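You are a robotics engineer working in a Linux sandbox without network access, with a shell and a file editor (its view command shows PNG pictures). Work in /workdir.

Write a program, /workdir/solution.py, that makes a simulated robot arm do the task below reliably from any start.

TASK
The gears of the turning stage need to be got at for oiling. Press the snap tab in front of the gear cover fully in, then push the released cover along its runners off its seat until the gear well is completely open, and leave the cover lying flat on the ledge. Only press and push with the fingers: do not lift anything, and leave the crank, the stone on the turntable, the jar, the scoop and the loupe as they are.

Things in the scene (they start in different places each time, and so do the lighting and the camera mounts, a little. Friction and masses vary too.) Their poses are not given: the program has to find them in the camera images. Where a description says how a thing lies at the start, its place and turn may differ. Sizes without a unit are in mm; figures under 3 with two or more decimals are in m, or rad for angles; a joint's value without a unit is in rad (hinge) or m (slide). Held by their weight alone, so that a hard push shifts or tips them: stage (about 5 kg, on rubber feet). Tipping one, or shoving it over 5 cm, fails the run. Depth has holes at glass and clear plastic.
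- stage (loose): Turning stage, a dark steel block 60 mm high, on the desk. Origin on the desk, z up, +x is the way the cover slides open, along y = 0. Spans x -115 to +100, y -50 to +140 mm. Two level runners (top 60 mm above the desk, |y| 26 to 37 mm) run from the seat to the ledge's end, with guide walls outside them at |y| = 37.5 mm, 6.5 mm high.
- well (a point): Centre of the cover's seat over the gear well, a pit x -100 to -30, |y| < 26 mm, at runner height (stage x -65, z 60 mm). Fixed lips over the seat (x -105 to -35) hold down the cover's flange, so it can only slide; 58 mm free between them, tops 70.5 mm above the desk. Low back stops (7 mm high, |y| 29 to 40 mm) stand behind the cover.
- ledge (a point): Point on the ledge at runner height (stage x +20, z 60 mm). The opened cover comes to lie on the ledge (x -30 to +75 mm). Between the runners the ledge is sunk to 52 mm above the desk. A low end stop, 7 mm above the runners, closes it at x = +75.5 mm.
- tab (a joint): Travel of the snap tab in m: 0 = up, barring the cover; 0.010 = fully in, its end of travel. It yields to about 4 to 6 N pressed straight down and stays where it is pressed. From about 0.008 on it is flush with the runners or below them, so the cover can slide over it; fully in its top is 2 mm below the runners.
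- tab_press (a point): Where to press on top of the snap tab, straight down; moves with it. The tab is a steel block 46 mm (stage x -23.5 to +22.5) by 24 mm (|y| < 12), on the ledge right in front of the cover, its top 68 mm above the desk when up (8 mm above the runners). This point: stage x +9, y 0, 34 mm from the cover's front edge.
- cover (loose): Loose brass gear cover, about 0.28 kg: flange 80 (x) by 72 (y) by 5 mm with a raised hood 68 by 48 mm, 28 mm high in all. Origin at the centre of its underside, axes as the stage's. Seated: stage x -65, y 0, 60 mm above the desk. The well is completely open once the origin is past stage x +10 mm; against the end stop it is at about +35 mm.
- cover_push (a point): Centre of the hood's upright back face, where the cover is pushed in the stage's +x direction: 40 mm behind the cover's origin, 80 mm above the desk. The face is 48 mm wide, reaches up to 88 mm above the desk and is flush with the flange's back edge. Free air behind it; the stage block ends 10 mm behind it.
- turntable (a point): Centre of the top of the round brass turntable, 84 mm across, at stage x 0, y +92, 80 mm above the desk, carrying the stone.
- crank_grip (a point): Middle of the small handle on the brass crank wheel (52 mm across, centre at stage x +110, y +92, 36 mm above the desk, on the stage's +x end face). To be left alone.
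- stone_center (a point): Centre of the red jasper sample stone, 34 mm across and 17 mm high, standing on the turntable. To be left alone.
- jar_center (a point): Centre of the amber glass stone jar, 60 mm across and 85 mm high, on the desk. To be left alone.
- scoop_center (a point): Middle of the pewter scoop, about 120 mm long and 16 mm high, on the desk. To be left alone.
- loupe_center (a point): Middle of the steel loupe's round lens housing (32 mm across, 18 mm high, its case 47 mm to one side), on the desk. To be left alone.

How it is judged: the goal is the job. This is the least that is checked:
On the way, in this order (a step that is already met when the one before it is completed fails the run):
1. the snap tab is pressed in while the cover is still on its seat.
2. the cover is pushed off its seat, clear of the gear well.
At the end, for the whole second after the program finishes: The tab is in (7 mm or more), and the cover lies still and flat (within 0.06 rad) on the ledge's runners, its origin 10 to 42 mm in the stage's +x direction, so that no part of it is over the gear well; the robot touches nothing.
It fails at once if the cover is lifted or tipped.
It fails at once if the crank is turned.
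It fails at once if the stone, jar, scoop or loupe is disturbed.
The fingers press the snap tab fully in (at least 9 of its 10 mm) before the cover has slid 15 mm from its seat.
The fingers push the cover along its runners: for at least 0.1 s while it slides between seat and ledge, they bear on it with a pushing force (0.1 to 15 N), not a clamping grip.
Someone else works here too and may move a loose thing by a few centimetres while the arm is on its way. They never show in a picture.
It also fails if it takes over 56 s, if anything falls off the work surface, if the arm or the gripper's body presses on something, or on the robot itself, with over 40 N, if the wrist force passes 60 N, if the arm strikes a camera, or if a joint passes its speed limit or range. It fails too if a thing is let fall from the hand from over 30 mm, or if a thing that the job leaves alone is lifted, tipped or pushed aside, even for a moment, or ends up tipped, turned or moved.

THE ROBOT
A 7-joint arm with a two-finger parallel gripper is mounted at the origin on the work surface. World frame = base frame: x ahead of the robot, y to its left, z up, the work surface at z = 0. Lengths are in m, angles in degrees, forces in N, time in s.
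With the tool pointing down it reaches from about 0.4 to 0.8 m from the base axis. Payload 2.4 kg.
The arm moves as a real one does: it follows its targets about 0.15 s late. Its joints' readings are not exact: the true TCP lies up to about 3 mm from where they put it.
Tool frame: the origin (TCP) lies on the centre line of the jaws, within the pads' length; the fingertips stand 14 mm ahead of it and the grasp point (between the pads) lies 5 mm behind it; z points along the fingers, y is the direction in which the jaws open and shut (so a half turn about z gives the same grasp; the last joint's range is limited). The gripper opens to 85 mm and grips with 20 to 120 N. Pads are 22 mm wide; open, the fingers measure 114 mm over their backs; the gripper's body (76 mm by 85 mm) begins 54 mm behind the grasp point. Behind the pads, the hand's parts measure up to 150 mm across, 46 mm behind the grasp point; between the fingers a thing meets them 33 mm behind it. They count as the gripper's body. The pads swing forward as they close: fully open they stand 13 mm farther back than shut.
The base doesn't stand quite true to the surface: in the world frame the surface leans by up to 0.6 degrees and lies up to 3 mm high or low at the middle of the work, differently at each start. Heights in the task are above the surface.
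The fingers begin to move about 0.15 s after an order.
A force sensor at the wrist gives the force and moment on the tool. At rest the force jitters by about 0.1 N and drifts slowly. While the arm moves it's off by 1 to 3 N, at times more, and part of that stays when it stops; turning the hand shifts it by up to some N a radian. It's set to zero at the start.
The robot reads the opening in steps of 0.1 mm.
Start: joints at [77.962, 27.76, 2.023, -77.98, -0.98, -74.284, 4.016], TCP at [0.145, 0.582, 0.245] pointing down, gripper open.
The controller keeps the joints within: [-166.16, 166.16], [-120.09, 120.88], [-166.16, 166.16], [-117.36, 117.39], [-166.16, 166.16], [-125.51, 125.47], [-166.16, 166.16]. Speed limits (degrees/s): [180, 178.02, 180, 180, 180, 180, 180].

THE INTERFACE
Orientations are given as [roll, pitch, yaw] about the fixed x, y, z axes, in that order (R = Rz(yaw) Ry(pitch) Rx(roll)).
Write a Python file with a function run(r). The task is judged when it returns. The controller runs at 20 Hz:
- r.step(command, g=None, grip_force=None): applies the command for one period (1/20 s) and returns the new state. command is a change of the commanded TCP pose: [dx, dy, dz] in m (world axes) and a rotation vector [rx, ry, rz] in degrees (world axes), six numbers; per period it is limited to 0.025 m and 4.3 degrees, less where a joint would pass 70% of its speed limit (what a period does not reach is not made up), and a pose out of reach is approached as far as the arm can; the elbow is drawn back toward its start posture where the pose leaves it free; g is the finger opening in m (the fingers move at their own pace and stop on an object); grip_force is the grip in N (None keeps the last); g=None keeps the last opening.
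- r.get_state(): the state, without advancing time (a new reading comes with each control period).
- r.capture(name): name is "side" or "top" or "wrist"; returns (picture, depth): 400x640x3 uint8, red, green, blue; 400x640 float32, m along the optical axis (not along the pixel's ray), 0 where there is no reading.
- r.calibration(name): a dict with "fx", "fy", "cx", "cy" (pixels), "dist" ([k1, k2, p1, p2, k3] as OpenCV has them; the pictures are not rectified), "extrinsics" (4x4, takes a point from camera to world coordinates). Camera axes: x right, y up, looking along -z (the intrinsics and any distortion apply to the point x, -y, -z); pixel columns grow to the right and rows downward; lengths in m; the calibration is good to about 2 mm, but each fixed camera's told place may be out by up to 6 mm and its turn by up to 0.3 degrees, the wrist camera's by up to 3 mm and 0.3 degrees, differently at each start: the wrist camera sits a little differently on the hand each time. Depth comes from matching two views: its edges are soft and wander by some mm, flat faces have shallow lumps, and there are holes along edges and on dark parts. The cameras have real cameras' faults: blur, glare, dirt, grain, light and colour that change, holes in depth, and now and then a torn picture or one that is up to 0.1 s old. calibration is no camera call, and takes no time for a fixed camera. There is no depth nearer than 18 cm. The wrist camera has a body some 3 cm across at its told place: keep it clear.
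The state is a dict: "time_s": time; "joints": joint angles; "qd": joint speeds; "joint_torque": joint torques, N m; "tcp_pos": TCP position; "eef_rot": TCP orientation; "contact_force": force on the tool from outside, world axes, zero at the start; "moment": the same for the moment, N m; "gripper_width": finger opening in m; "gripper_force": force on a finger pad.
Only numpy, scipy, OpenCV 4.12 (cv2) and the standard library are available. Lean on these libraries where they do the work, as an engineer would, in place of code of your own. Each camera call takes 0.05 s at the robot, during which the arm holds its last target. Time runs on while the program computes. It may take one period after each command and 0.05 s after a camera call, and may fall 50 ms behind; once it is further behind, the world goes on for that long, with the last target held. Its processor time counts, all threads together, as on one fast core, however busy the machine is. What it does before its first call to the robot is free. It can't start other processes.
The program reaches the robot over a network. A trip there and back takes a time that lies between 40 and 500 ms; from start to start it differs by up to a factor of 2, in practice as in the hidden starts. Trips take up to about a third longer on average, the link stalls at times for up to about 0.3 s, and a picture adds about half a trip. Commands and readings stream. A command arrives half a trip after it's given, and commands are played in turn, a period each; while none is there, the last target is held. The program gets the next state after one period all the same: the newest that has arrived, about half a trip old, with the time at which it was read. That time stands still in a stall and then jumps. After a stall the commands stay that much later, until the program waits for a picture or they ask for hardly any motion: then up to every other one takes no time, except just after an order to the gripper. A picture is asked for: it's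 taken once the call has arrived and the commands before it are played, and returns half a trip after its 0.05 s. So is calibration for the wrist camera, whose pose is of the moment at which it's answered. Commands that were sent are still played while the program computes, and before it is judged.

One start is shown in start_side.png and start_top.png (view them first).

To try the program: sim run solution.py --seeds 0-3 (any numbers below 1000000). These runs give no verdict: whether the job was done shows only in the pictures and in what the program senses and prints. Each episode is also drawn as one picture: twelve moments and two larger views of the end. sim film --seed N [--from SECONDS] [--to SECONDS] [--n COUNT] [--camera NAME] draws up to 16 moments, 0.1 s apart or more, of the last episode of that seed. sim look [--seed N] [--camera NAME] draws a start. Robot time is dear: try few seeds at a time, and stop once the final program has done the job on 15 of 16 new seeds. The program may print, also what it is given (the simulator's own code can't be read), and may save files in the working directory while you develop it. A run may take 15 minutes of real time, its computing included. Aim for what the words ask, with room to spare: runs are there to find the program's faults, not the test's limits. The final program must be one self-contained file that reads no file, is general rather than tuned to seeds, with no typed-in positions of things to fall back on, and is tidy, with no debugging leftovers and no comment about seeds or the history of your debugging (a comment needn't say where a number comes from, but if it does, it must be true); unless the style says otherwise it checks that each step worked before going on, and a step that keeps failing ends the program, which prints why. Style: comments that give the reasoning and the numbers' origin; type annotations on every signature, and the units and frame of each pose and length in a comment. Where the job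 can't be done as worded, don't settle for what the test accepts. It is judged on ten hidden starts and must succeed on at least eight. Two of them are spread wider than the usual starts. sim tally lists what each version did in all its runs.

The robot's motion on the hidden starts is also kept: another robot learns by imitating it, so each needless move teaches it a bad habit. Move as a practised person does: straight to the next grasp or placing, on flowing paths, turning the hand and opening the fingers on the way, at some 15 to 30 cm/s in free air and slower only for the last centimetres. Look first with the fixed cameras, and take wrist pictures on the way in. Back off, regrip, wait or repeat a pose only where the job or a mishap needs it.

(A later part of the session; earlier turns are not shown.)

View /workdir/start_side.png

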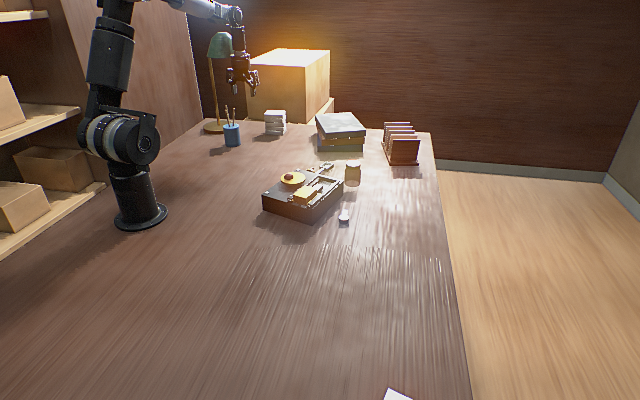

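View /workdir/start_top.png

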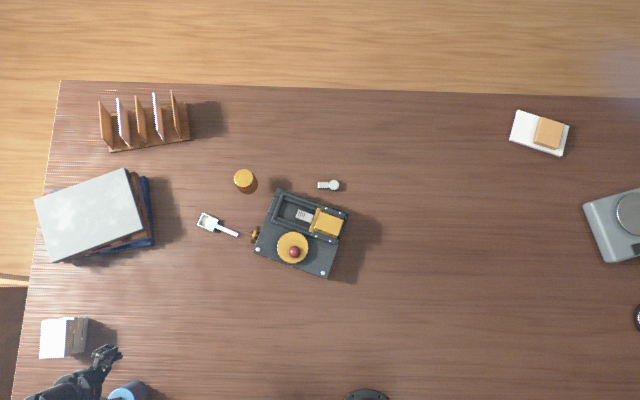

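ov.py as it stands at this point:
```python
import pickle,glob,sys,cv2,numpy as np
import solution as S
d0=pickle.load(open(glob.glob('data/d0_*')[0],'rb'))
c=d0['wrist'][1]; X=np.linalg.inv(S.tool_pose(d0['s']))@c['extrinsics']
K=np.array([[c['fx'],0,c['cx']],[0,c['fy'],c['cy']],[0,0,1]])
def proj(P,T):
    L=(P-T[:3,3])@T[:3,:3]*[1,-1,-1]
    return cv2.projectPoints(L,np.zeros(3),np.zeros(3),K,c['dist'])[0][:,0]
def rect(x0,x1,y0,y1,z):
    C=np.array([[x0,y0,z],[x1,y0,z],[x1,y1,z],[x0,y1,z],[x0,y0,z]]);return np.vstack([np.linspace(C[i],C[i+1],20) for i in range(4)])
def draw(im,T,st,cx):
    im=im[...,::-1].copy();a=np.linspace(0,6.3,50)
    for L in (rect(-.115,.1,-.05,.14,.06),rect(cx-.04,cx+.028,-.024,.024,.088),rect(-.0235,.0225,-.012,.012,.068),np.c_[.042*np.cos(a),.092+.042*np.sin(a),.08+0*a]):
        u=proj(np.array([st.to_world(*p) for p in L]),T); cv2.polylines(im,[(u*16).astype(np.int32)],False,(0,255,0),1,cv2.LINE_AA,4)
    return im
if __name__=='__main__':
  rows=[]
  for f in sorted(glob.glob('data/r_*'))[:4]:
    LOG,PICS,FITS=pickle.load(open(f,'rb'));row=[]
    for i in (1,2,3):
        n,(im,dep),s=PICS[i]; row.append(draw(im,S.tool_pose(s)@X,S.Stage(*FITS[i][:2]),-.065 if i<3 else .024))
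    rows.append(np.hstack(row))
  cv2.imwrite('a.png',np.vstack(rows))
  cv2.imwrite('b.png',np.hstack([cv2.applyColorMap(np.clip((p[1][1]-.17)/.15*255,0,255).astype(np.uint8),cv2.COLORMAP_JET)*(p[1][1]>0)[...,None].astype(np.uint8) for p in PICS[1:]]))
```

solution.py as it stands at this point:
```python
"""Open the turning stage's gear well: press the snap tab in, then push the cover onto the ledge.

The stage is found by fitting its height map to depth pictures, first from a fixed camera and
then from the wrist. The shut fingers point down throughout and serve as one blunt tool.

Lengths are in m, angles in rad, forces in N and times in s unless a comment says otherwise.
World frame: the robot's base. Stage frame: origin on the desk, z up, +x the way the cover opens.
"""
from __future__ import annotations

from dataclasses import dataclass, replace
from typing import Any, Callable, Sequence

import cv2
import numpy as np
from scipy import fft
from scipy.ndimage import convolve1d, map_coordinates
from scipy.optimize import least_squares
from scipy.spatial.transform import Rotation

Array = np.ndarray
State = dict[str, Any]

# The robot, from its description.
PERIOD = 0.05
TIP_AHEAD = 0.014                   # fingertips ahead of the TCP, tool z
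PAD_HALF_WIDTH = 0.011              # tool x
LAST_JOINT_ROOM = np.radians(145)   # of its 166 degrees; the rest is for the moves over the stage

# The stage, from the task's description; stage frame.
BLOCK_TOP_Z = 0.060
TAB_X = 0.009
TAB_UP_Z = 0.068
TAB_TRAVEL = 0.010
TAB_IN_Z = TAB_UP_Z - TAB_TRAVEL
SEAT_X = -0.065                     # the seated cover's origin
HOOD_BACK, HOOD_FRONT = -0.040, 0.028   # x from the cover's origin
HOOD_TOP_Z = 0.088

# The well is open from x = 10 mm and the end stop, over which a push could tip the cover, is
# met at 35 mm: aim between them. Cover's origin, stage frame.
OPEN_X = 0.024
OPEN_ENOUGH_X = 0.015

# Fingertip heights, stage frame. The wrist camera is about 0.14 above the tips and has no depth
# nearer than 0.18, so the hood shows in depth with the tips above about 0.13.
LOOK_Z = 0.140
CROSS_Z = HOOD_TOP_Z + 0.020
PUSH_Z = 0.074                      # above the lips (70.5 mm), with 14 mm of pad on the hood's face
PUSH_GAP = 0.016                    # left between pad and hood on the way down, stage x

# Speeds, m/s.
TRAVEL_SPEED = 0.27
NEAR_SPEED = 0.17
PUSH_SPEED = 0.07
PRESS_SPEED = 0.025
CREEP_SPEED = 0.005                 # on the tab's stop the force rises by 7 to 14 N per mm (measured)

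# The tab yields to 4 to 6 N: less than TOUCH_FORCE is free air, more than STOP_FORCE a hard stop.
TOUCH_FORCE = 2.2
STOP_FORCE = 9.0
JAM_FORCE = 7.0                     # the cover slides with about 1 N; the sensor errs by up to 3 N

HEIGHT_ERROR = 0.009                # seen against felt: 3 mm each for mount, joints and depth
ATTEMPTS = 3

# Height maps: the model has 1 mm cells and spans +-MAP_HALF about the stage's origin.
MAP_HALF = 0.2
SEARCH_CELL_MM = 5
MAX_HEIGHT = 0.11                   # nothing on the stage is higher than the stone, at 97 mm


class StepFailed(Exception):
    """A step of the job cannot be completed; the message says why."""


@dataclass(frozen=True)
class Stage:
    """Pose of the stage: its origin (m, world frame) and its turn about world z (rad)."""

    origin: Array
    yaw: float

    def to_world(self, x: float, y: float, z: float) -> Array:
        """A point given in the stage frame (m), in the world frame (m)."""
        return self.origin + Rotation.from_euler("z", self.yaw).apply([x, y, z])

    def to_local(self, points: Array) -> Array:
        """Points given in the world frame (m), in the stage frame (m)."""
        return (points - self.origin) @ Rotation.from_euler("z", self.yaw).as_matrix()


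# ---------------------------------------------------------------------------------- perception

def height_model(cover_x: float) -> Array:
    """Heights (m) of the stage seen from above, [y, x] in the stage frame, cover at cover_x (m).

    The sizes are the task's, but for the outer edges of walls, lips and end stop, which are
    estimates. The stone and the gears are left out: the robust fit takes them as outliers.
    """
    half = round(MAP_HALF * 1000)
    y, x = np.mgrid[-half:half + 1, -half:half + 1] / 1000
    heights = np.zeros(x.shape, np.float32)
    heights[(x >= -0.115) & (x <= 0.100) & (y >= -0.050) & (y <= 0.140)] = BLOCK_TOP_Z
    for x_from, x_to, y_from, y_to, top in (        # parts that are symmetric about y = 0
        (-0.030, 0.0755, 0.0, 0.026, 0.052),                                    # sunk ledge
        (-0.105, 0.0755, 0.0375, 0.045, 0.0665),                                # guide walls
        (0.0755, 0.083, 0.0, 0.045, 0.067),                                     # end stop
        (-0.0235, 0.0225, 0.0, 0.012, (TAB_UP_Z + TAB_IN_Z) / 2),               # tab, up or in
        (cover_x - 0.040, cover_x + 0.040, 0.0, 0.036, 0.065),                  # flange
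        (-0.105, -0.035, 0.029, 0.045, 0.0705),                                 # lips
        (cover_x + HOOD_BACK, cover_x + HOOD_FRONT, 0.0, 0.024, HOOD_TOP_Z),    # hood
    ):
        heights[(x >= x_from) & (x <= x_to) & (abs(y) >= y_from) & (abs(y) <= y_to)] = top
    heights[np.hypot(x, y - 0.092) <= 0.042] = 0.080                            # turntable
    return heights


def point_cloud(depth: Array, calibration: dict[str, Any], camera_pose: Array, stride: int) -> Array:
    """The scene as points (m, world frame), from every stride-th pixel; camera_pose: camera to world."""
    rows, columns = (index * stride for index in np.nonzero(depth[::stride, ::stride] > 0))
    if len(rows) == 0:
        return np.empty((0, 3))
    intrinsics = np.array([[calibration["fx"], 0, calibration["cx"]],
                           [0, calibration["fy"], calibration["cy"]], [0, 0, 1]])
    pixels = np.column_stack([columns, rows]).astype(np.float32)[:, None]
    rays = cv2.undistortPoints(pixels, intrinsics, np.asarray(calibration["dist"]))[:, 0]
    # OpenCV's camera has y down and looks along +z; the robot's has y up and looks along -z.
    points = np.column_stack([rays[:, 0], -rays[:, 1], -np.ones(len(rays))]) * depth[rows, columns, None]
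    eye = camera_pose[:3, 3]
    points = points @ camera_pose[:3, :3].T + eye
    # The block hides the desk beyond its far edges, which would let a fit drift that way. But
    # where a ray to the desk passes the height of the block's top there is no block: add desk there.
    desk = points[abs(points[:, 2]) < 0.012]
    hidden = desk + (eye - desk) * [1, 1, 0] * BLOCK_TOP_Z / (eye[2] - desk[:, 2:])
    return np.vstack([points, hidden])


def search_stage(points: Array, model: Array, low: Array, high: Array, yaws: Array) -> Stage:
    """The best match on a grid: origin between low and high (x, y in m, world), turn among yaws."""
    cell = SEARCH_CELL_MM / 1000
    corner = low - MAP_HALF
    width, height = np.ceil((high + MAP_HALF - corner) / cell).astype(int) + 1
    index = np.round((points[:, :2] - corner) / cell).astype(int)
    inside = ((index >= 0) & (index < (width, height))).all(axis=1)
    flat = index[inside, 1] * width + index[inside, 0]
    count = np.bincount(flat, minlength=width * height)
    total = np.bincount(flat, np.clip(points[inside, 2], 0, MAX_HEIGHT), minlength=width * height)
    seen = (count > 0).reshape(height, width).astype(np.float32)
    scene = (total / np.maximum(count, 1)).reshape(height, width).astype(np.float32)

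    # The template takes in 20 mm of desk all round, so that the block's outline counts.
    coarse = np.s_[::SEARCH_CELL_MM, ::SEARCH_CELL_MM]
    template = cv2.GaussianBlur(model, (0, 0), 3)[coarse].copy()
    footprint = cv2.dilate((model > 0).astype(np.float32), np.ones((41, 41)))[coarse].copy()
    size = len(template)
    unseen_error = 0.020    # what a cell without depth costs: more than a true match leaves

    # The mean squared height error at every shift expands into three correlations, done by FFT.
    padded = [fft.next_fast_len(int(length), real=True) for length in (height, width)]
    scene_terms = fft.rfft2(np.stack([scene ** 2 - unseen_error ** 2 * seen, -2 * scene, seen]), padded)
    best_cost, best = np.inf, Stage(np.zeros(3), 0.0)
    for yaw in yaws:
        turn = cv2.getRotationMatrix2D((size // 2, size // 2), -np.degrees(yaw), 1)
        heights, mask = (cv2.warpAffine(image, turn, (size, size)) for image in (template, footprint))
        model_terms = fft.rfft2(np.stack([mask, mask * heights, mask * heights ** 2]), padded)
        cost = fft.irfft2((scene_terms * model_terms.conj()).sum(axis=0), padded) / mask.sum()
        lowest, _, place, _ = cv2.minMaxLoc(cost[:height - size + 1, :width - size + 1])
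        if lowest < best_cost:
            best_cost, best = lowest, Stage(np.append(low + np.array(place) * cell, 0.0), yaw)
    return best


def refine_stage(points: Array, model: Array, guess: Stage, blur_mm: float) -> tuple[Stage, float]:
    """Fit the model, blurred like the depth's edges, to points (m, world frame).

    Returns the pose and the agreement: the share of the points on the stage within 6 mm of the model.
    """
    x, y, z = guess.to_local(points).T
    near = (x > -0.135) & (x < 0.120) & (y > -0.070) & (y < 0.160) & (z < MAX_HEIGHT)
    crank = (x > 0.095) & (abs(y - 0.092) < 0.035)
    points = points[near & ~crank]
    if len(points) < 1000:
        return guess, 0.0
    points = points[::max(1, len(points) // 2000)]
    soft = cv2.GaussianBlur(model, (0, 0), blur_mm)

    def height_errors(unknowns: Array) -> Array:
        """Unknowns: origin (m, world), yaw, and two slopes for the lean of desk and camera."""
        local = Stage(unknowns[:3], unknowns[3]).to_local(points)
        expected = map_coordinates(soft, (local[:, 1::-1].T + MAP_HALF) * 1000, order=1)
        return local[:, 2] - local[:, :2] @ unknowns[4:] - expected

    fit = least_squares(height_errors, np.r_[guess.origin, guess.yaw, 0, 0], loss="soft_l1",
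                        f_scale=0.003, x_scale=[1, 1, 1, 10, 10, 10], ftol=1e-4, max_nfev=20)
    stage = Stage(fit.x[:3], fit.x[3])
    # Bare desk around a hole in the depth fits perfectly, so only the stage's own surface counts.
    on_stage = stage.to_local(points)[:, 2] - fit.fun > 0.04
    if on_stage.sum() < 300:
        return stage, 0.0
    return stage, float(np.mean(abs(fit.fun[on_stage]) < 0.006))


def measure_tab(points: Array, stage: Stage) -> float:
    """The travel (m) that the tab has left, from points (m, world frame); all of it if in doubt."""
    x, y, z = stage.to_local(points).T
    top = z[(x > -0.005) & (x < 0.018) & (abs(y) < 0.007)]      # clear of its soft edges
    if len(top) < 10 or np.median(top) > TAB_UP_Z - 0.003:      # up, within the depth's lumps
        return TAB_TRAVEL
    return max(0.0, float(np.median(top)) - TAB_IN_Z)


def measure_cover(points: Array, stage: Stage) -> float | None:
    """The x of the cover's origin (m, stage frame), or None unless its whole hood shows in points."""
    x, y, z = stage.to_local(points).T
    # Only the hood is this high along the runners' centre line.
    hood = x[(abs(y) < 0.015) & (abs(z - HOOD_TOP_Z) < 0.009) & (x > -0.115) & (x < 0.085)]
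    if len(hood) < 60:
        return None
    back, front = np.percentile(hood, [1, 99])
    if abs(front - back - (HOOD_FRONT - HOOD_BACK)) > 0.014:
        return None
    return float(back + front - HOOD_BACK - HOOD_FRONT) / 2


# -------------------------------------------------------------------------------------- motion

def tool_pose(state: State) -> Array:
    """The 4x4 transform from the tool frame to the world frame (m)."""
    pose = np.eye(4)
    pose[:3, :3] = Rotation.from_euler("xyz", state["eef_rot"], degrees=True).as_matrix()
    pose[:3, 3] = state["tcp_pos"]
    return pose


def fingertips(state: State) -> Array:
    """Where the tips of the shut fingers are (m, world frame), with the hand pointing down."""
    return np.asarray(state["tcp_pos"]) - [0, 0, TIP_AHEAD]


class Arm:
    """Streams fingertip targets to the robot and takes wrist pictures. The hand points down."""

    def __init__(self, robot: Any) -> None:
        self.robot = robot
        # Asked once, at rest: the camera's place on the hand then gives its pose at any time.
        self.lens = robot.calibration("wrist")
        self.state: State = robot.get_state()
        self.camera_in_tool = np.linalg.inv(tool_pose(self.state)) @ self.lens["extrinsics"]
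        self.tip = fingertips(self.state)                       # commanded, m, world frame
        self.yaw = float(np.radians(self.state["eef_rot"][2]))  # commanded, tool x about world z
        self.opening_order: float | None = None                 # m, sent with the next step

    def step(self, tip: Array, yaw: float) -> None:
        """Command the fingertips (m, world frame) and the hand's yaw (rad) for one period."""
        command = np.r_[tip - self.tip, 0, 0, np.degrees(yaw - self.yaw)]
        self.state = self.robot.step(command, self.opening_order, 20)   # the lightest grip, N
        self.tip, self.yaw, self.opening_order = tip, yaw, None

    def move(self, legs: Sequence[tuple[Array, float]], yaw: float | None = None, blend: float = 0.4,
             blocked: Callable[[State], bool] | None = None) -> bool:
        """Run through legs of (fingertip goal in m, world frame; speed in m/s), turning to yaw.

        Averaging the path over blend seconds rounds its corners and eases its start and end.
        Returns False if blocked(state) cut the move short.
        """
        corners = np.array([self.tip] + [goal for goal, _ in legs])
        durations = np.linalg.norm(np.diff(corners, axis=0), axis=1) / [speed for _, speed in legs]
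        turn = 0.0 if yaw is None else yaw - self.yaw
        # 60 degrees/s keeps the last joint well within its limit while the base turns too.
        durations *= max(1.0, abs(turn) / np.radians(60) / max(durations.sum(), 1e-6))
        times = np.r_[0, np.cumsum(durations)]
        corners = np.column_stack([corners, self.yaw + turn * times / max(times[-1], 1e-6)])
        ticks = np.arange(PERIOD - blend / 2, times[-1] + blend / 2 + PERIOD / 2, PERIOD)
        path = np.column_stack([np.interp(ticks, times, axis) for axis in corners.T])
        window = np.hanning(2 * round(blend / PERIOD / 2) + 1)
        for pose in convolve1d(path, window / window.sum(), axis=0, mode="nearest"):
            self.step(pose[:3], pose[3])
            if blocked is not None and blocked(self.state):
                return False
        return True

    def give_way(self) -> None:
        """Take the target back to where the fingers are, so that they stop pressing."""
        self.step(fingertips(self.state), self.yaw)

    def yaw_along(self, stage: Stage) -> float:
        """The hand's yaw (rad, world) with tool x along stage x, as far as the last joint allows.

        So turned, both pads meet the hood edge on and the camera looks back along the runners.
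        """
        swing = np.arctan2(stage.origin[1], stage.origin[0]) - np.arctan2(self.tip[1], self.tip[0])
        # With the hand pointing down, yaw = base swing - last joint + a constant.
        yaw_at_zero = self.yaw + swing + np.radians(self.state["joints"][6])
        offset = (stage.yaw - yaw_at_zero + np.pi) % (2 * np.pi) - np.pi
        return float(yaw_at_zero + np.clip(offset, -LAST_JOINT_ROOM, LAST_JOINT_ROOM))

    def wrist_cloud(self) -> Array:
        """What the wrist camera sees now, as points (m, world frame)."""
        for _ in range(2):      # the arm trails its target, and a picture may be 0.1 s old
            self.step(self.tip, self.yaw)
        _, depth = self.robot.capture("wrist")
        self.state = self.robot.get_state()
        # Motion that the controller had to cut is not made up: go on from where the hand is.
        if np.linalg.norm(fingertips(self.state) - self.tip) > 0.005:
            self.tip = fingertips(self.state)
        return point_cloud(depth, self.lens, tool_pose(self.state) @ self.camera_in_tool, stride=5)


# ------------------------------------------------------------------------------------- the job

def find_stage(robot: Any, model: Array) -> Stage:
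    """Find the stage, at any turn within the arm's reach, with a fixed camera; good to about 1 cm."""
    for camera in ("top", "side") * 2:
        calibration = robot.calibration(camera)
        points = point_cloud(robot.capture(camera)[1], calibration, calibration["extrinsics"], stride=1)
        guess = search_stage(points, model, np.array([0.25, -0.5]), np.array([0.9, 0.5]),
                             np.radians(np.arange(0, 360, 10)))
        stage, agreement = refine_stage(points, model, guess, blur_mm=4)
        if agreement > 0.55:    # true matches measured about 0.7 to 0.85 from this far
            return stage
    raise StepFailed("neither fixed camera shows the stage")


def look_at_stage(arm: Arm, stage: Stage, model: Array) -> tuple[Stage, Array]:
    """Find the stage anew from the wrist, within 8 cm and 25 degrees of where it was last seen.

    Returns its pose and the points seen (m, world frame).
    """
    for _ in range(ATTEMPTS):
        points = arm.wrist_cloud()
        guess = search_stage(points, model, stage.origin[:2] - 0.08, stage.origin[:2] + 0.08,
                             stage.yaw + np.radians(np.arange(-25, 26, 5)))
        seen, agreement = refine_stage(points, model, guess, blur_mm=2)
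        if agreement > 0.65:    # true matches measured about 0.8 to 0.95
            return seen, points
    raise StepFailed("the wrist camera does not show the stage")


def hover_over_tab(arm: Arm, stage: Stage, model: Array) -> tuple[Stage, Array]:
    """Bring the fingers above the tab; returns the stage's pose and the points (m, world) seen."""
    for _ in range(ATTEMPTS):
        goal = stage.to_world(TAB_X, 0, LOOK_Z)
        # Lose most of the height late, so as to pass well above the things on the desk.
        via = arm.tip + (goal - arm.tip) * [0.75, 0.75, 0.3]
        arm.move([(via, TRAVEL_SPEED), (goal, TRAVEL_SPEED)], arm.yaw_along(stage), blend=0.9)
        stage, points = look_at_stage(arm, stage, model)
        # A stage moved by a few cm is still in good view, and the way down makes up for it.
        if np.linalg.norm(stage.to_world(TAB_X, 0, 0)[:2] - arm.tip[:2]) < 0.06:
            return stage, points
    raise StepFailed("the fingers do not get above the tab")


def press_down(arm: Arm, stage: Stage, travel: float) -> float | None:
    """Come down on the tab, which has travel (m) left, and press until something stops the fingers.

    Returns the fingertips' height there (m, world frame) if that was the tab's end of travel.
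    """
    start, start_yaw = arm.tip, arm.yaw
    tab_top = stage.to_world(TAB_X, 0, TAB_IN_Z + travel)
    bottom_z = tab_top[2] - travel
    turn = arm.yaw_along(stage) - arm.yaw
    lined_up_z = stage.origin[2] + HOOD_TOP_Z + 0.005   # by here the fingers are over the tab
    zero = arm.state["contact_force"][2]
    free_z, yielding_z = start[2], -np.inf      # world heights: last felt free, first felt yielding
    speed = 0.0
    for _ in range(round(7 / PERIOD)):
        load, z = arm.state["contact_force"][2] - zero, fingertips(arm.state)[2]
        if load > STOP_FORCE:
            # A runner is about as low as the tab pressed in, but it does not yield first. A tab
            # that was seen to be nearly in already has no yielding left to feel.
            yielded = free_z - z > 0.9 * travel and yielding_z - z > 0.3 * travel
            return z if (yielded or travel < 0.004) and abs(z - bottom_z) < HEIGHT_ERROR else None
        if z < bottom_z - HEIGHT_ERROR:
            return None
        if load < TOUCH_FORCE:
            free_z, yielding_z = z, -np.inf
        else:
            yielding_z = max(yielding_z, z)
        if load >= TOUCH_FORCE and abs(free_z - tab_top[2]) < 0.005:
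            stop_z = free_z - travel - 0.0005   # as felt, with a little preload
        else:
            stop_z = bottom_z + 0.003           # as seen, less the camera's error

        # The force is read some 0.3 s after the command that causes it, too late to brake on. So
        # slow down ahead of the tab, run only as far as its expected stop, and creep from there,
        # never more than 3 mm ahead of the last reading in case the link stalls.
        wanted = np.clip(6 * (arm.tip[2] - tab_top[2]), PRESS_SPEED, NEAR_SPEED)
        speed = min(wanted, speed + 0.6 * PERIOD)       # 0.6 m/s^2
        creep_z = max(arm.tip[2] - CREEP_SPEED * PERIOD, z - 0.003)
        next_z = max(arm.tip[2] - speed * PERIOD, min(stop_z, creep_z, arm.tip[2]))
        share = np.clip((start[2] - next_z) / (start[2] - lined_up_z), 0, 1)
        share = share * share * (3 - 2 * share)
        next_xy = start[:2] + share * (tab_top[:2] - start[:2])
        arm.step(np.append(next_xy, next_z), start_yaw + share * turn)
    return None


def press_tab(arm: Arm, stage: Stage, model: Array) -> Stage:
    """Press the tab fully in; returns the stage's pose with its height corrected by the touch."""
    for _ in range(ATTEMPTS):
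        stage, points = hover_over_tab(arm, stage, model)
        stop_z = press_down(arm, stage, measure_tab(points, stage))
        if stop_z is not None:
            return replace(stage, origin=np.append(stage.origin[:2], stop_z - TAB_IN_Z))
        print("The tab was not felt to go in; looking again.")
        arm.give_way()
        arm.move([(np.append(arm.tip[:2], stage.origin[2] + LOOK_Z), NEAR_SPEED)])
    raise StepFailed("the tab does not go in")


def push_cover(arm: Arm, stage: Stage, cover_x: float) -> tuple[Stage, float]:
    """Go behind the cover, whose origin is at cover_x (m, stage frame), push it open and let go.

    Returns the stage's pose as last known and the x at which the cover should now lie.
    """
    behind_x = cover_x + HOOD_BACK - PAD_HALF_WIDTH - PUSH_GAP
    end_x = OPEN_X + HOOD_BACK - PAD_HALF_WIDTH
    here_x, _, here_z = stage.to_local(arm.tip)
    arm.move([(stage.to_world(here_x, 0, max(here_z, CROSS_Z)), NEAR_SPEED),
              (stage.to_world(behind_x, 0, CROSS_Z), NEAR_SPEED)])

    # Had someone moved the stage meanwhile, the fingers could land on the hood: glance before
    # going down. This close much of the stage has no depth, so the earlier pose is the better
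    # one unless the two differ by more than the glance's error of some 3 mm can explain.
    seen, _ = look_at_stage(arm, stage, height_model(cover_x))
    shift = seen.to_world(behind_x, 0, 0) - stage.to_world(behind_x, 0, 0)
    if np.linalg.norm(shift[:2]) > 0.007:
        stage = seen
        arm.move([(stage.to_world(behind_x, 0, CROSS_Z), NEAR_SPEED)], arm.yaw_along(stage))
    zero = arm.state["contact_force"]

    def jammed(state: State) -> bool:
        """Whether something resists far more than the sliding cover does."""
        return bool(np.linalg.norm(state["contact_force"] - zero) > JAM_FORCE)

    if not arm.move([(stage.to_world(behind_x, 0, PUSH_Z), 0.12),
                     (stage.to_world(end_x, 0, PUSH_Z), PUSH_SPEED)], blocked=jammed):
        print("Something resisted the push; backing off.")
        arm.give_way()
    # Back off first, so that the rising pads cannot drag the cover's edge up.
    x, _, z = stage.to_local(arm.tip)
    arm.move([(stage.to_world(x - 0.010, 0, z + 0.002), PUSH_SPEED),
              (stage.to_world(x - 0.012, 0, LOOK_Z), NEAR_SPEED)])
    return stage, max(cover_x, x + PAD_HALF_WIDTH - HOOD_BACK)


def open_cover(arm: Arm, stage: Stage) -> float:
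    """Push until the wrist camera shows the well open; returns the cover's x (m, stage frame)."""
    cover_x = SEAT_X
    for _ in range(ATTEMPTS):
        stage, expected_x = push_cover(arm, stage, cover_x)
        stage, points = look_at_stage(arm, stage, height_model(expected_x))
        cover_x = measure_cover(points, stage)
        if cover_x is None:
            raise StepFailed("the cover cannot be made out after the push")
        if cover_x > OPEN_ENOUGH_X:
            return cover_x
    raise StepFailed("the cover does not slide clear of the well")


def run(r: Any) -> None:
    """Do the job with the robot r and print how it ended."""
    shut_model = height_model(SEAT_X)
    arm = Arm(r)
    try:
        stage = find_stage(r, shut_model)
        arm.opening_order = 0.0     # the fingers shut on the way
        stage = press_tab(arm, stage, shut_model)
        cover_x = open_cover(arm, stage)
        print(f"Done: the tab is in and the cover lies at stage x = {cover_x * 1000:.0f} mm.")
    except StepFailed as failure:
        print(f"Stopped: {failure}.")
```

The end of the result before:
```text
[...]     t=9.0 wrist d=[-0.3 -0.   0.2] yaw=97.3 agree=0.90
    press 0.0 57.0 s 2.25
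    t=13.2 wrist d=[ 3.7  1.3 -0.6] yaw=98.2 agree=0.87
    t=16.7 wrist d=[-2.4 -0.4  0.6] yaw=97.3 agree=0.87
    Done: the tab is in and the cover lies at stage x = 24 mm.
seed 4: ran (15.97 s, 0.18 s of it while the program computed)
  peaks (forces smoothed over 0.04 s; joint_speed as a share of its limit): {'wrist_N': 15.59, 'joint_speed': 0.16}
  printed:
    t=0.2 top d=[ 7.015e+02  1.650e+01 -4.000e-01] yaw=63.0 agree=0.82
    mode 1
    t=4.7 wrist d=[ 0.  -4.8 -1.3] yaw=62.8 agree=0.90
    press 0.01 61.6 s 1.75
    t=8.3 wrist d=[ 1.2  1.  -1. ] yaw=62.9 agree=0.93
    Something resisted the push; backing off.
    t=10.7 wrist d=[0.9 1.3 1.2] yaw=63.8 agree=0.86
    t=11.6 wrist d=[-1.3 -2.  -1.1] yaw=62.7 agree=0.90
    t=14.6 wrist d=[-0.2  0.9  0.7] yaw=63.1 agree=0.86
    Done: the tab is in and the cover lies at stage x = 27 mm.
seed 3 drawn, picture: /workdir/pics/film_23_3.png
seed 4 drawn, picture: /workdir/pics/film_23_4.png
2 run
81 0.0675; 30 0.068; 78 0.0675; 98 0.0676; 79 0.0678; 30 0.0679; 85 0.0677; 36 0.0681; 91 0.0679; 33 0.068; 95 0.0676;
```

```bash
cd /workdir; sim run solution.py --seeds 100-107 | grep -v -e printed -e drawn
```

```bash
cd /workdir; sed -n '/^# ---.*the job/,$p' solution.py; awk 'length>105' solution.py
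```

```text
seed 100: ran (13.0 s, 0.33 s of it while the program computed)
  peaks (forces smoothed over 0.04 s; joint_speed as a share of its limit): {'wrist_N': 18.82, 'joint_speed': 0.17}
    Done: the tab is in and the cover lies at stage x = 25 mm.
seed 101: ran (12.7 s, 0.13 s of it while the program computed)
  peaks (forces smoothed over 0.04 s; joint_speed as a share of its limit): {'wrist_N': 20.66, 'joint_speed': 0.22}
    Done: the tab is in and the cover lies at stage x = 25 mm.
seed 102: ran (12.23 s, 0.28 s of it while the program computed)
  peaks (forces smoothed over 0.04 s; joint_speed as a share of its limit): {'wrist_N': 22.38, 'joint_speed': 0.18}
    Done: the tab is in and the cover lies at stage x = 26 mm.
seed 103: ran (13.41 s, 0.17 s of it while the program computed)
  peaks (forces smoothed over 0.04 s; joint_speed as a share of its limit): {'wrist_N': 20.64, 'joint_speed': 0.28}
    Done: the tab is in and the cover lies at stage x = 24 mm.
seed 104: ran (12.4 s, 0.32 s of it while the program computed)
  peaks (forces smoothed over 0.04 s; joint_speed as a share of its limit): {'wrist_N': 19.95, 'joint_speed': 0.15}
    Done: the tab is in and the cover lies at stage x = 25 mm.
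seed 105: ran (12.97 s, 0.17 s of it while the program computed)
  peaks (forces smoothed over 0.04 s; joint_speed as a share of its limit): {'wrist_N': 20.74, 'joint_speed': 0.22}
    Stopped: the cover cannot be made out after the push.
seed 106: ran (13.23 s, 0.32 s of it while the program computed)
  peaks (forces smoothed over 0.04 s; joint_speed as a share of its limit): {'wrist_N': 20.19, 'joint_speed': 0.21}
    Done: the tab is in and the cover lies at stage x = 25 mm.
seed 107: ran (13.22 s, 0.07 s of it while the program computed)
  peaks (forces smoothed over 0.04 s; joint_speed as a share of its limit): {'wrist_N': 18.58, 'joint_speed': 0.23}
    Done: the tab is in and the cover lies at stage x = 24 mm.
8 run
```

```text
# ------------------------------------------------------------------------------------- the job

def find_stage(robot: Any, model: Array) -> Stage:
    """Find the stage, at any turn within the arm's reach, with a fixed camera; good to about 1 cm."""
    for camera in ("top", "side") * 2:
        calibration = robot.calibration(camera)
        points = point_cloud(robot.capture(camera)[1], calibration, calibration["extrinsics"], stride=1)
        guess = search_stage(points, model, np.array([0.25, -0.5]), np.array([0.9, 0.5]),
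                             np.radians(np.arange(0, 360, 10)))
        stage, agreement = refine_stage(points, model, guess, blur_mm=4)
        if agreement > 0.55:    # true matches measured about 0.7 to 0.85 from this far
            return stage
    raise StepFailed("neither fixed camera shows the stage")


def look_at_stage(arm: Arm, stage: Stage, model: Array) -> tuple[Stage, Array]:
    """Find the stage anew from the wrist, within 8 cm and 25 degrees of where it was last seen.

    Returns its pose and the points seen (m, world frame).
    """
    for _ in range(ATTEMPTS):
        points = arm.wrist_cloud()
        guess = search_stage(points, model, stage.origin[:2] - 0.08, stage.origin[:2] + 0.08,
                             stage.yaw + np.radians(np.arange(-25, 26, 5)))
        seen, agreement = refine_stage(points, model, guess, blur_mm=2)
        if agreement > 0.65:    # true matches measured about 0.8 to 0.95
            return seen, points
    raise StepFailed("the wrist camera does not show the stage")


def hover_over_tab(arm: Arm, stage: Stage, model: Array) -> tuple[Stage, Array]:
    """Bring the fingers above the tab; returns the stage's pose and the points (m, world) seen."""
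    for _ in range(ATTEMPTS):
        goal = stage.to_world(TAB_X, 0, LOOK_Z)
        # Lose most of the height late, so as to pass well above the things on the desk.
        via = arm.tip + (goal - arm.tip) * [0.75, 0.75, 0.3]
        arm.move([(via, TRAVEL_SPEED), (goal, TRAVEL_SPEED)], arm.yaw_along(stage), blend=0.9)
        stage, points = look_at_stage(arm, stage, model)
        # A stage moved by a few cm is still in good view, and the way down makes up for it.
        if np.linalg.norm(stage.to_world(TAB_X, 0, 0)[:2] - arm.tip[:2]) < 0.06:
            return stage, points
    raise StepFailed("the fingers do not get above the tab")


def press_down(arm: Arm, stage: Stage, travel: float) -> float | None:
    """Come down on the tab, which has travel (m) left, and press until something stops the fingers.

    Returns the fingertips' height there (m, world frame) if that was the tab's end of travel.
    """
    start, start_yaw = arm.tip, arm.yaw
    tab_top = stage.to_world(TAB_X, 0, TAB_IN_Z + travel)
    bottom_z = tab_top[2] - travel
    turn = arm.yaw_along(stage) - arm.yaw
    lined_up_z = stage.origin[2] + HOOD_TOP_Z + 0.005   # by here the fingers are over the tab
    zero = arm.state["contact_force"][2]
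    free_z, yielding_z = start[2], -np.inf      # world heights: last felt free, first felt yielding
    speed = 0.0
    for _ in range(round(7 / PERIOD)):
        load, z = arm.state["contact_force"][2] - zero, fingertips(arm.state)[2]
        if load > STOP_FORCE:
            # A runner is about as low as the tab pressed in, but it does not yield first. A tab
            # that was seen to be nearly in already has no yielding left to feel.
            yielded = free_z - z > 0.9 * travel and yielding_z - z > 0.3 * travel
            return z if (yielded or travel < 0.004) and abs(z - bottom_z) < HEIGHT_ERROR else None
        if z < bottom_z - HEIGHT_ERROR:
            return None
        if load < TOUCH_FORCE:
            free_z, yielding_z = z, -np.inf
        else:
            yielding_z = max(yielding_z, z)
        if load >= TOUCH_FORCE and abs(free_z - tab_top[2]) < 0.005:
            stop_z = free_z - travel - 0.0005   # as felt, with a little preload
        else:
            stop_z = bottom_z + 0.003           # as seen, less the camera's error

        # The force is read some 0.3 s after the command that causes it, too late to brake on. So
        # slow down ahead of the tab, run only as far as its expected stop, and creep from there,
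        # never more than 3 mm ahead of the last reading in case the link stalls.
        wanted = np.clip(6 * (arm.tip[2] - tab_top[2]), PRESS_SPEED, NEAR_SPEED)
        speed = min(wanted, speed + 0.6 * PERIOD)       # 0.6 m/s^2
        creep_z = max(arm.tip[2] - CREEP_SPEED * PERIOD, z - 0.003)
        next_z = max(arm.tip[2] - speed * PERIOD, min(stop_z, creep_z, arm.tip[2]))
        share = np.clip((start[2] - next_z) / (start[2] - lined_up_z), 0, 1)
        share = share * share * (3 - 2 * share)
        next_xy = start[:2] + share * (tab_top[:2] - start[:2])
        arm.step(np.append(next_xy, next_z), start_yaw + share * turn)
    return None


def press_tab(arm: Arm, stage: Stage, model: Array) -> Stage:
    """Press the tab fully in; returns the stage's pose with its height corrected by the touch."""
    for _ in range(ATTEMPTS):
        stage, points = hover_over_tab(arm, stage, model)
        stop_z = press_down(arm, stage, measure_tab(points, stage))
        if stop_z is not None:
            return replace(stage, origin=np.append(stage.origin[:2], stop_z - TAB_IN_Z))
        print("The tab was not felt to go in; looking again.")
        arm.give_way()
        arm.move([(np.append(arm.tip[:2], stage.origin[2] + LOOK_Z), NEAR_SPEED)])
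    raise StepFailed("the tab does not go in")


def push_cover(arm: Arm, stage: Stage, cover_x: float) -> tuple[Stage, float]:
    """Go behind the cover, whose origin is at cover_x (m, stage frame), push it open and let go.

    Returns the stage's pose as last known and the x at which the cover should now lie.
    """
    behind_x = cover_x + HOOD_BACK - PAD_HALF_WIDTH - PUSH_GAP
    end_x = OPEN_X + HOOD_BACK - PAD_HALF_WIDTH
    here_x, _, here_z = stage.to_local(arm.tip)
    arm.move([(stage.to_world(here_x, 0, max(here_z, CROSS_Z)), NEAR_SPEED),
              (stage.to_world(behind_x, 0, CROSS_Z), NEAR_SPEED)])

    # Had someone moved the stage meanwhile, the fingers could land on the hood: glance before
    # going down. This close much of the stage has no depth, so the earlier pose is the better
    # one unless the two differ by more than the glance's error of some 3 mm can explain.
    seen, _ = look_at_stage(arm, stage, height_model(cover_x))
    shift = seen.to_world(behind_x, 0, 0) - stage.to_world(behind_x, 0, 0)
    if np.linalg.norm(shift[:2]) > 0.007:
        stage = seen
        arm.move([(stage.to_world(behind_x, 0, CROSS_Z), NEAR_SPEED)], arm.yaw_along(stage))
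    zero = arm.state["contact_force"]

    def jammed(state: State) -> bool:
        """Whether something resists far more than the sliding cover does."""
        return bool(np.linalg.norm(state["contact_force"] - zero) > JAM_FORCE)

    if not arm.move([(stage.to_world(behind_x, 0, PUSH_Z), 0.12),
                     (stage.to_world(end_x, 0, PUSH_Z), PUSH_SPEED)], blocked=jammed):
        print("Something resisted the push; backing off.")
        arm.give_way()
    # Back off first, so that the rising pads cannot drag the cover's edge up.
    x, _, z = stage.to_local(arm.tip)
    arm.move([(stage.to_world(x - 0.010, 0, z + 0.002), PUSH_SPEED),
              (stage.to_world(x - 0.012, 0, LOOK_Z), NEAR_SPEED)])
    return stage, max(cover_x, x + PAD_HALF_WIDTH - HOOD_BACK)


def open_cover(arm: Arm, stage: Stage) -> float:
    """Push until the wrist camera shows the well open; returns the cover's x (m, stage frame)."""
    cover_x = SEAT_X
    for _ in range(ATTEMPTS):
        stage, expected_x = push_cover(arm, stage, cover_x)
        stage, points = look_at_stage(arm, stage, height_model(expected_x))
        cover_x = measure_cover(points, stage)
        if cover_x is None:
            raise StepFailed("the cover cannot be made out after the push")
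        if cover_x > OPEN_ENOUGH_X:
            return cover_x
    raise StepFailed("the cover does not slide clear of the well")


def run(r: Any) -> None:
    """Do the job with the robot r and print how it ended."""
    shut_model = height_model(SEAT_X)
    arm = Arm(r)
    try:
        stage = find_stage(r, shut_model)
        arm.opening_order = 0.0     # the fingers shut on the way
        stage = press_tab(arm, stage, shut_model)
        cover_x = open_cover(arm, stage)
        print(f"Done: the tab is in and the cover lies at stage x = {cover_x * 1000:.0f} mm.")
    except StepFailed as failure:
        print(f"Stopped: {failure}.")
```

```bash
cd /workdir; cp $(ls -t pics/*_105.png | head -1) b.png; cat solution.py dbg_tail.py > dbg.py; sim run dbg.py --seeds 105; python - <<'E'
from ov import *
import os
f=max(glob.glob('data/r_*'),key=os.path.getmtime)
LOG,PICS,FITS=pickle.load(open(f,'rb'));st=S.Stage(*FITS[-1][:2]);x,y,z=st.to_local(FITS[-1][2]).T
h=x[(abs(y) < 0.015) & (abs(z - .088) < 0.009) & (x > -0.115) & (x < 0.085)];print(len(h),np.percentile(h,[0,1,5,25,50,75,95,99,100]).round(4), st.to_local(S.fingertips(PICS[-1][2])))
im,dep=PICS[-1][1]
cv2.imwrite('a.png',np.hstack([im[...,::-1],cv2.applyColorMap(np.clip((dep-.17)/.15*255,0,255).astype(np.uint8),cv2.COLORMAP_JET)*(dep>0)[...,None].astype(np.uint8)]))
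E
```

View /workdir/b.png

View /workdir/a.png

```text
seed 105: ran (12.97 s, 0.17 s of it while the program computed)
  peaks (forces smoothed over 0.04 s; joint_speed as a share of its limit): {'wrist_N': 20.74, 'joint_speed': 0.22}
  printed:
    t=0.3 top d=[539.6 138.7   5.5] yaw=92.8 agree=0.87
    t=4.0 wrist d=[-10.5   4.7  -3.1] yaw=92.2 agree=0.90
    press 0.01 58.2 s 2.05
    t=7.9 wrist d=[ 1.8  1.8 -0.8] yaw=92.9 agree=0.93
    t=11.6 wrist d=[-1.1 -1.   0.5] yaw=92.4 agree=0.88
    Stopped: the cover cannot be made out after the push.
seed 105 drawn, picture: /workdir/pics/film_32_105.png
1 run
287 [-0.0587 -0.0533 -0.0115  0.0041  0.0201  0.0378  0.0501  0.0528  0.0533] [-0.03943108 -0.00047403  0.14104782]
```

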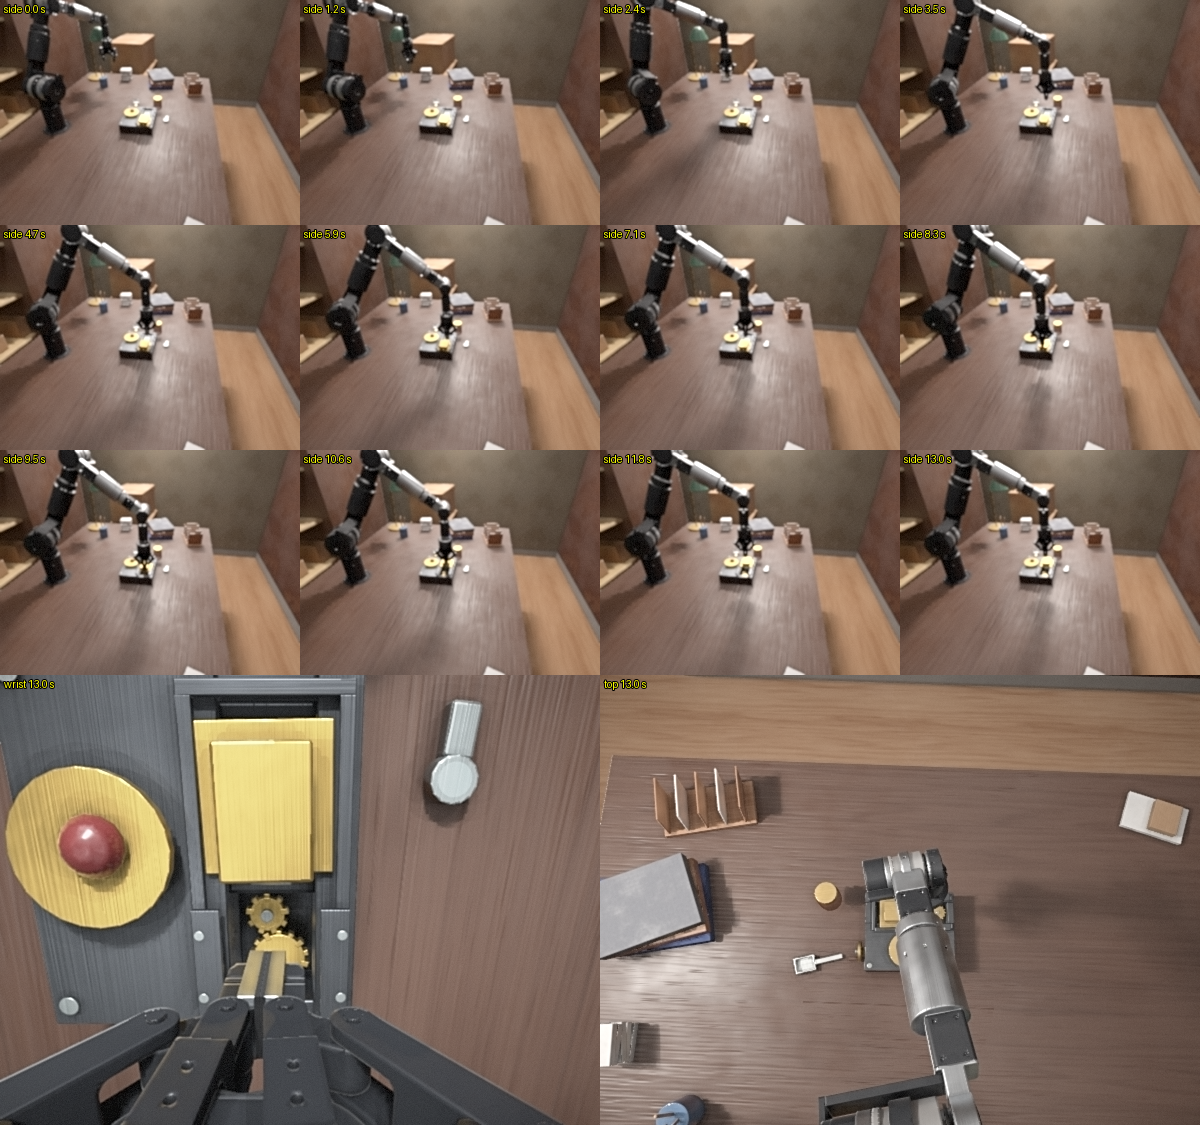

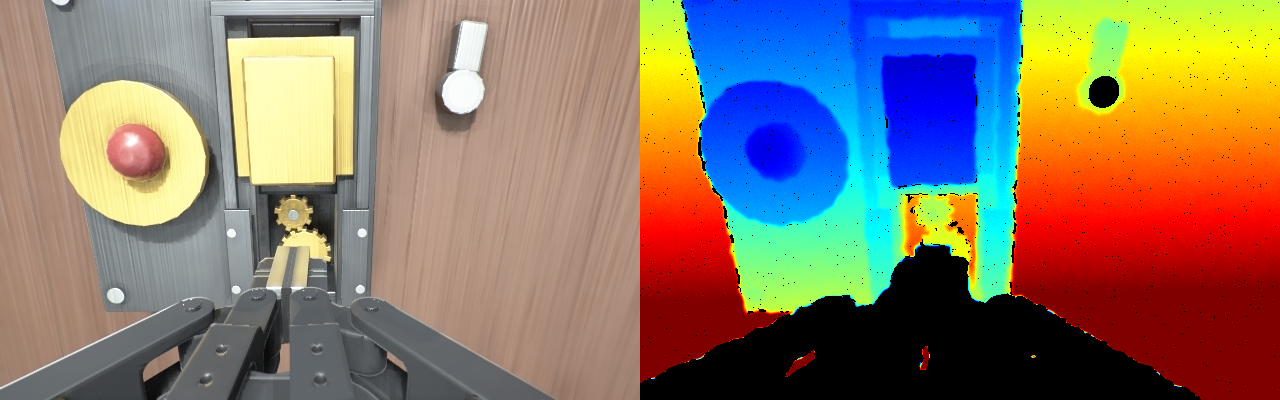

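```bash
cd /workdir; python - <<'E'
s=open('solution.py').read()
def rep(a,b):
    global s
    assert s.count(a)==1,a
    s=s.replace(a,b)
rep('''    # Only the hood is this high along the runners' centre line.
    hood = x[(abs(y) < 0.015) & (abs(z - HOOD_TOP_Z) < 0.009) & (x > -0.115) & (x < 0.085)]
''','''    # Only the hood is this high along the runners' centre line. The soft outline of the fingers
    # scatters a few false points there too, so keep the fullest stretch without a 5 mm gap.
    high = np.sort(x[(abs(y) < 0.015) & (abs(z - HOOD_TOP_Z) < 0.009) & (x > -0.115) & (x < 0.085)])
    hood = max(np.split(high, np.flatnonzero(np.diff(high) > 0.005) + 1), key=len)
''')
rep('''        stage, points = look_at_stage(arm, stage, height_model(expected_x))
        cover_x = measure_cover(points, stage)
        if cover_x is None:
            raise StepFailed("the cover cannot be made out after the push")
''','''        stage, cover_x = look_at_cover(arm, stage, expected_x)
''')
rep('''def open_cover(''','''def look_at_cover(arm: Arm, stage: Stage, expected_x: float) -> tuple[Stage, float]:
    """The stage's pose and the cover's x (m, stage frame) as the wrist camera shows them."""
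    model = height_model(expected_x)
    for _ in range(ATTEMPTS):
        stage, points = look_at_stage(arm, stage, model)
        cover_x = measure_cover(points, stage)
        if cover_x is not None:
            return stage, cover_x
    raise StepFailed("the cover cannot be made out after the push")


def open_cover(''')
rep("PUSH_SPEED = 0.07\n","LOWER_SPEED = 0.12\nPUSH_SPEED = 0.07\n");rep("PUSH_Z), 0.12)","PUSH_Z), LOWER_SPEED)")
open('solution.py','w').write(s)
E
python - <<'E'
from ov import *
for f in sorted(glob.glob('data/r_*')):
    LOG,PICS,FITS=pickle.load(open(f,'rb'));print(round(S.measure_cover(FITS[-1][2],S.Stage(*FITS[-1][:2]))*1000,1),end=' ')
print(S.measure_cover(np.empty((0,3)),S.Stage(np.zeros(3),0.)))
E
sim run solution.py --seeds 200-207 | grep -v -e printed -e drawn
```

```text
22.2 26.1 24.1 22.9 22.8 23.1 25.6 22.3 24.4 23.8 26.9 23.6 None
seed 200: ran (12.52 s, 0.33 s of it while the program computed)
  peaks (forces smoothed over 0.04 s; joint_speed as a share of its limit): {'wrist_N': 18.66, 'joint_speed': 0.16}
    Done: the tab is in and the cover lies at stage x = 25 mm.
seed 201: ran (13.78 s, 0.51 s of it while the program computed)
  peaks (forces smoothed over 0.04 s; joint_speed as a share of its limit): {'wrist_N': 22.01, 'joint_speed': 0.21}
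    Done: the tab is in and the cover lies at stage x = 25 mm.
seed 202: ran (12.89 s, 0.45 s of it while the program computed)
  peaks (forces smoothed over 0.04 s; joint_speed as a share of its limit): {'wrist_N': 21.53, 'joint_speed': 0.26}
    Done: the tab is in and the cover lies at stage x = 23 mm.
seed 203: ran (14.02 s, 0.74 s of it while the program computed)
  peaks (forces smoothed over 0.04 s; joint_speed as a share of its limit): {'wrist_N': 14.17, 'joint_speed': 0.18}
    Done: the tab is in and the cover lies at stage x = 26 mm.
seed 204: ran (13.38 s, 0.78 s of it while the program computed)
  peaks (forces smoothed over 0.04 s; joint_speed as a share of its limit): {'wrist_N': 19.96, 'joint_speed': 0.17}
    Done: the tab is in and the cover lies at stage x = 23 mm.
seed 205: ran (13.8 s, 0.44 s of it while the program computed)
  peaks (forces smoothed over 0.04 s; joint_speed as a share of its limit): {'wrist_N': 18.14, 'joint_speed': 0.17}
    Done: the tab is in and the cover lies at stage x = 25 mm.
seed 206: ran (12.87 s, 0.24 s of it while the program computed)
  peaks (forces smoothed over 0.04 s; joint_speed as a share of its limit): {'wrist_N': 20.83, 'joint_speed': 0.19}
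    Done: the tab is in and the cover lies at stage x = 26 mm.
seed 207: ran (13.01 s, 0.28 s of it while the program computed)
  peaks (forces smoothed over 0.04 s; joint_speed as a share of its limit): {'wrist_N': 18.95, 'joint_speed': 0.25}
    Done: the tab is in and the cover lies at stage x = 27 mm.
8 run
```

```bash
cd /workdir; sim run solution.py --seeds 208-215 | grep -v -e printed -e drawn; python - <<'E'
import glob,cv2,numpy as np
t=[cv2.resize(cv2.imread(glob.glob(f'pics/*_{s}.png')[0])[675:],None,fx=.4,fy=.4,interpolation=cv2.INTER_AREA) for s in range(200,216)]
cv2.imwrite('a.png',np.vstack([np.hstack(t[i:i+4]) for i in range(0,16,4)]))
E
sim tally
```

View /workdir/a.png

```text
seed 208: ran (12.85 s, 0.26 s of it while the program computed)
  peaks (forces smoothed over 0.04 s; joint_speed as a share of its limit): {'wrist_N': 20.57, 'joint_speed': 0.23}
    Done: the tab is in and the cover lies at stage x = 26 mm.
seed 209: ran (13.06 s, 0.35 s of it while the program computed)
  peaks (forces smoothed over 0.04 s; joint_speed as a share of its limit): {'wrist_N': 19.38, 'joint_speed': 0.16}
    Done: the tab is in and the cover lies at stage x = 24 mm.
seed 210: ran (13.02 s, 0.26 s of it while the program computed)
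  peaks (forces smoothed over 0.04 s; joint_speed as a share of its limit): {'wrist_N': 15.86, 'joint_speed': 0.21}
    Done: the tab is in and the cover lies at stage x = 24 mm.
seed 211: ran (13.55 s, 0.17 s of it while the program computed)
  peaks (forces smoothed over 0.04 s; joint_speed as a share of its limit): {'wrist_N': 18.87, 'joint_speed': 0.22}
    Done: the tab is in and the cover lies at stage x = 26 mm.
seed 212: ran (13.07 s, 0.12 s of it while the program computed)
  peaks (forces smoothed over 0.04 s; joint_speed as a share of its limit): {'wrist_N': 17.52, 'joint_speed': 0.27}
    Done: the tab is in and the cover lies at stage x = 22 mm.
seed 213: ran (12.67 s, 0.2 s of it while the program computed)
  peaks (forces smoothed over 0.04 s; joint_speed as a share of its limit): {'wrist_N': 20.14, 'joint_speed': 0.19}
    Done: the tab is in and the cover lies at stage x = 23 mm.
seed 214: ran (13.26 s, 0.28 s of it while the program computed)
  peaks (forces smoothed over 0.04 s; joint_speed as a share of its limit): {'wrist_N': 21.88, 'joint_speed': 0.27}
    Done: the tab is in and the cover lies at stage x = 26 mm.
seed 215: ran (13.32 s, 0.25 s of it while the program computed)
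  peaks (forces smoothed over 0.04 s; joint_speed as a share of its limit): {'wrist_N': 21.08, 'joint_speed': 0.26}
    Done: the tab is in and the cover lies at stage x = 25 mm.
8 run
version 1, probe.py: 6 runs, on seeds 0-5; peak wrist force 0 N, highest fall 0 mm, largest shift of a thing to be left alone 0 mm
version 2, probe.py: 3 runs, on seeds 0-2; peak wrist force 33 N, highest fall 0 mm, largest shift of a thing to be left alone 0 mm
version 3, dbg.py: 8 runs, on seeds 3-10; peak wrist force 20 N, highest fall 0 mm, largest shift of a thing to be left alone 0 mm
version 4, dbg2.py: 4 runs, on seeds 3-6; peak wrist force 20 N, highest fall 0 mm, largest shift of a thing to be left alone 0 mm
version 5, dbg2.py: 2 runs, on seeds 3-4; peak wrist force 19 N, highest fall 0 mm, largest shift of a thing to be left alone 0 mm
version 6, solution.py: 8 runs, on seeds 100-107; peak wrist force 22 N, highest fall 0 mm, largest shift of a thing to be left alone 0 mm
version 7, dbg.py: 1 runs, on seeds 105; peak wrist force 21 N, highest fall 0 mm, largest shift of a thing to be left alone 0 mm
version 8, solution.py as it stands: 16 runs, on seeds 200-215; peak wrist force 22 N, highest fall 0 mm, largest shift of a thing to be left alone 0 mm
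```

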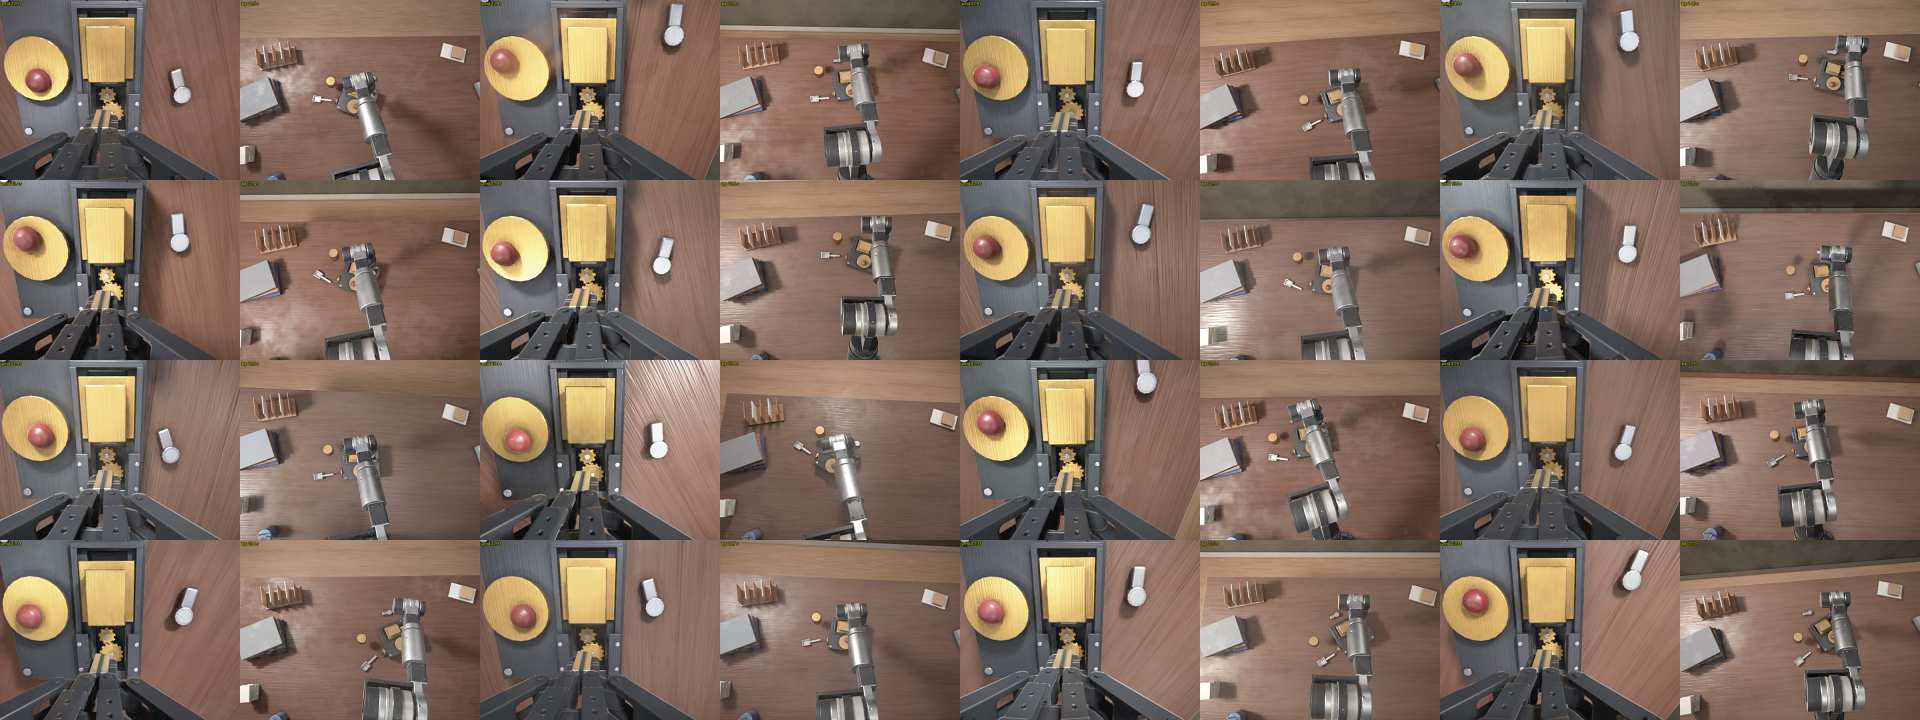

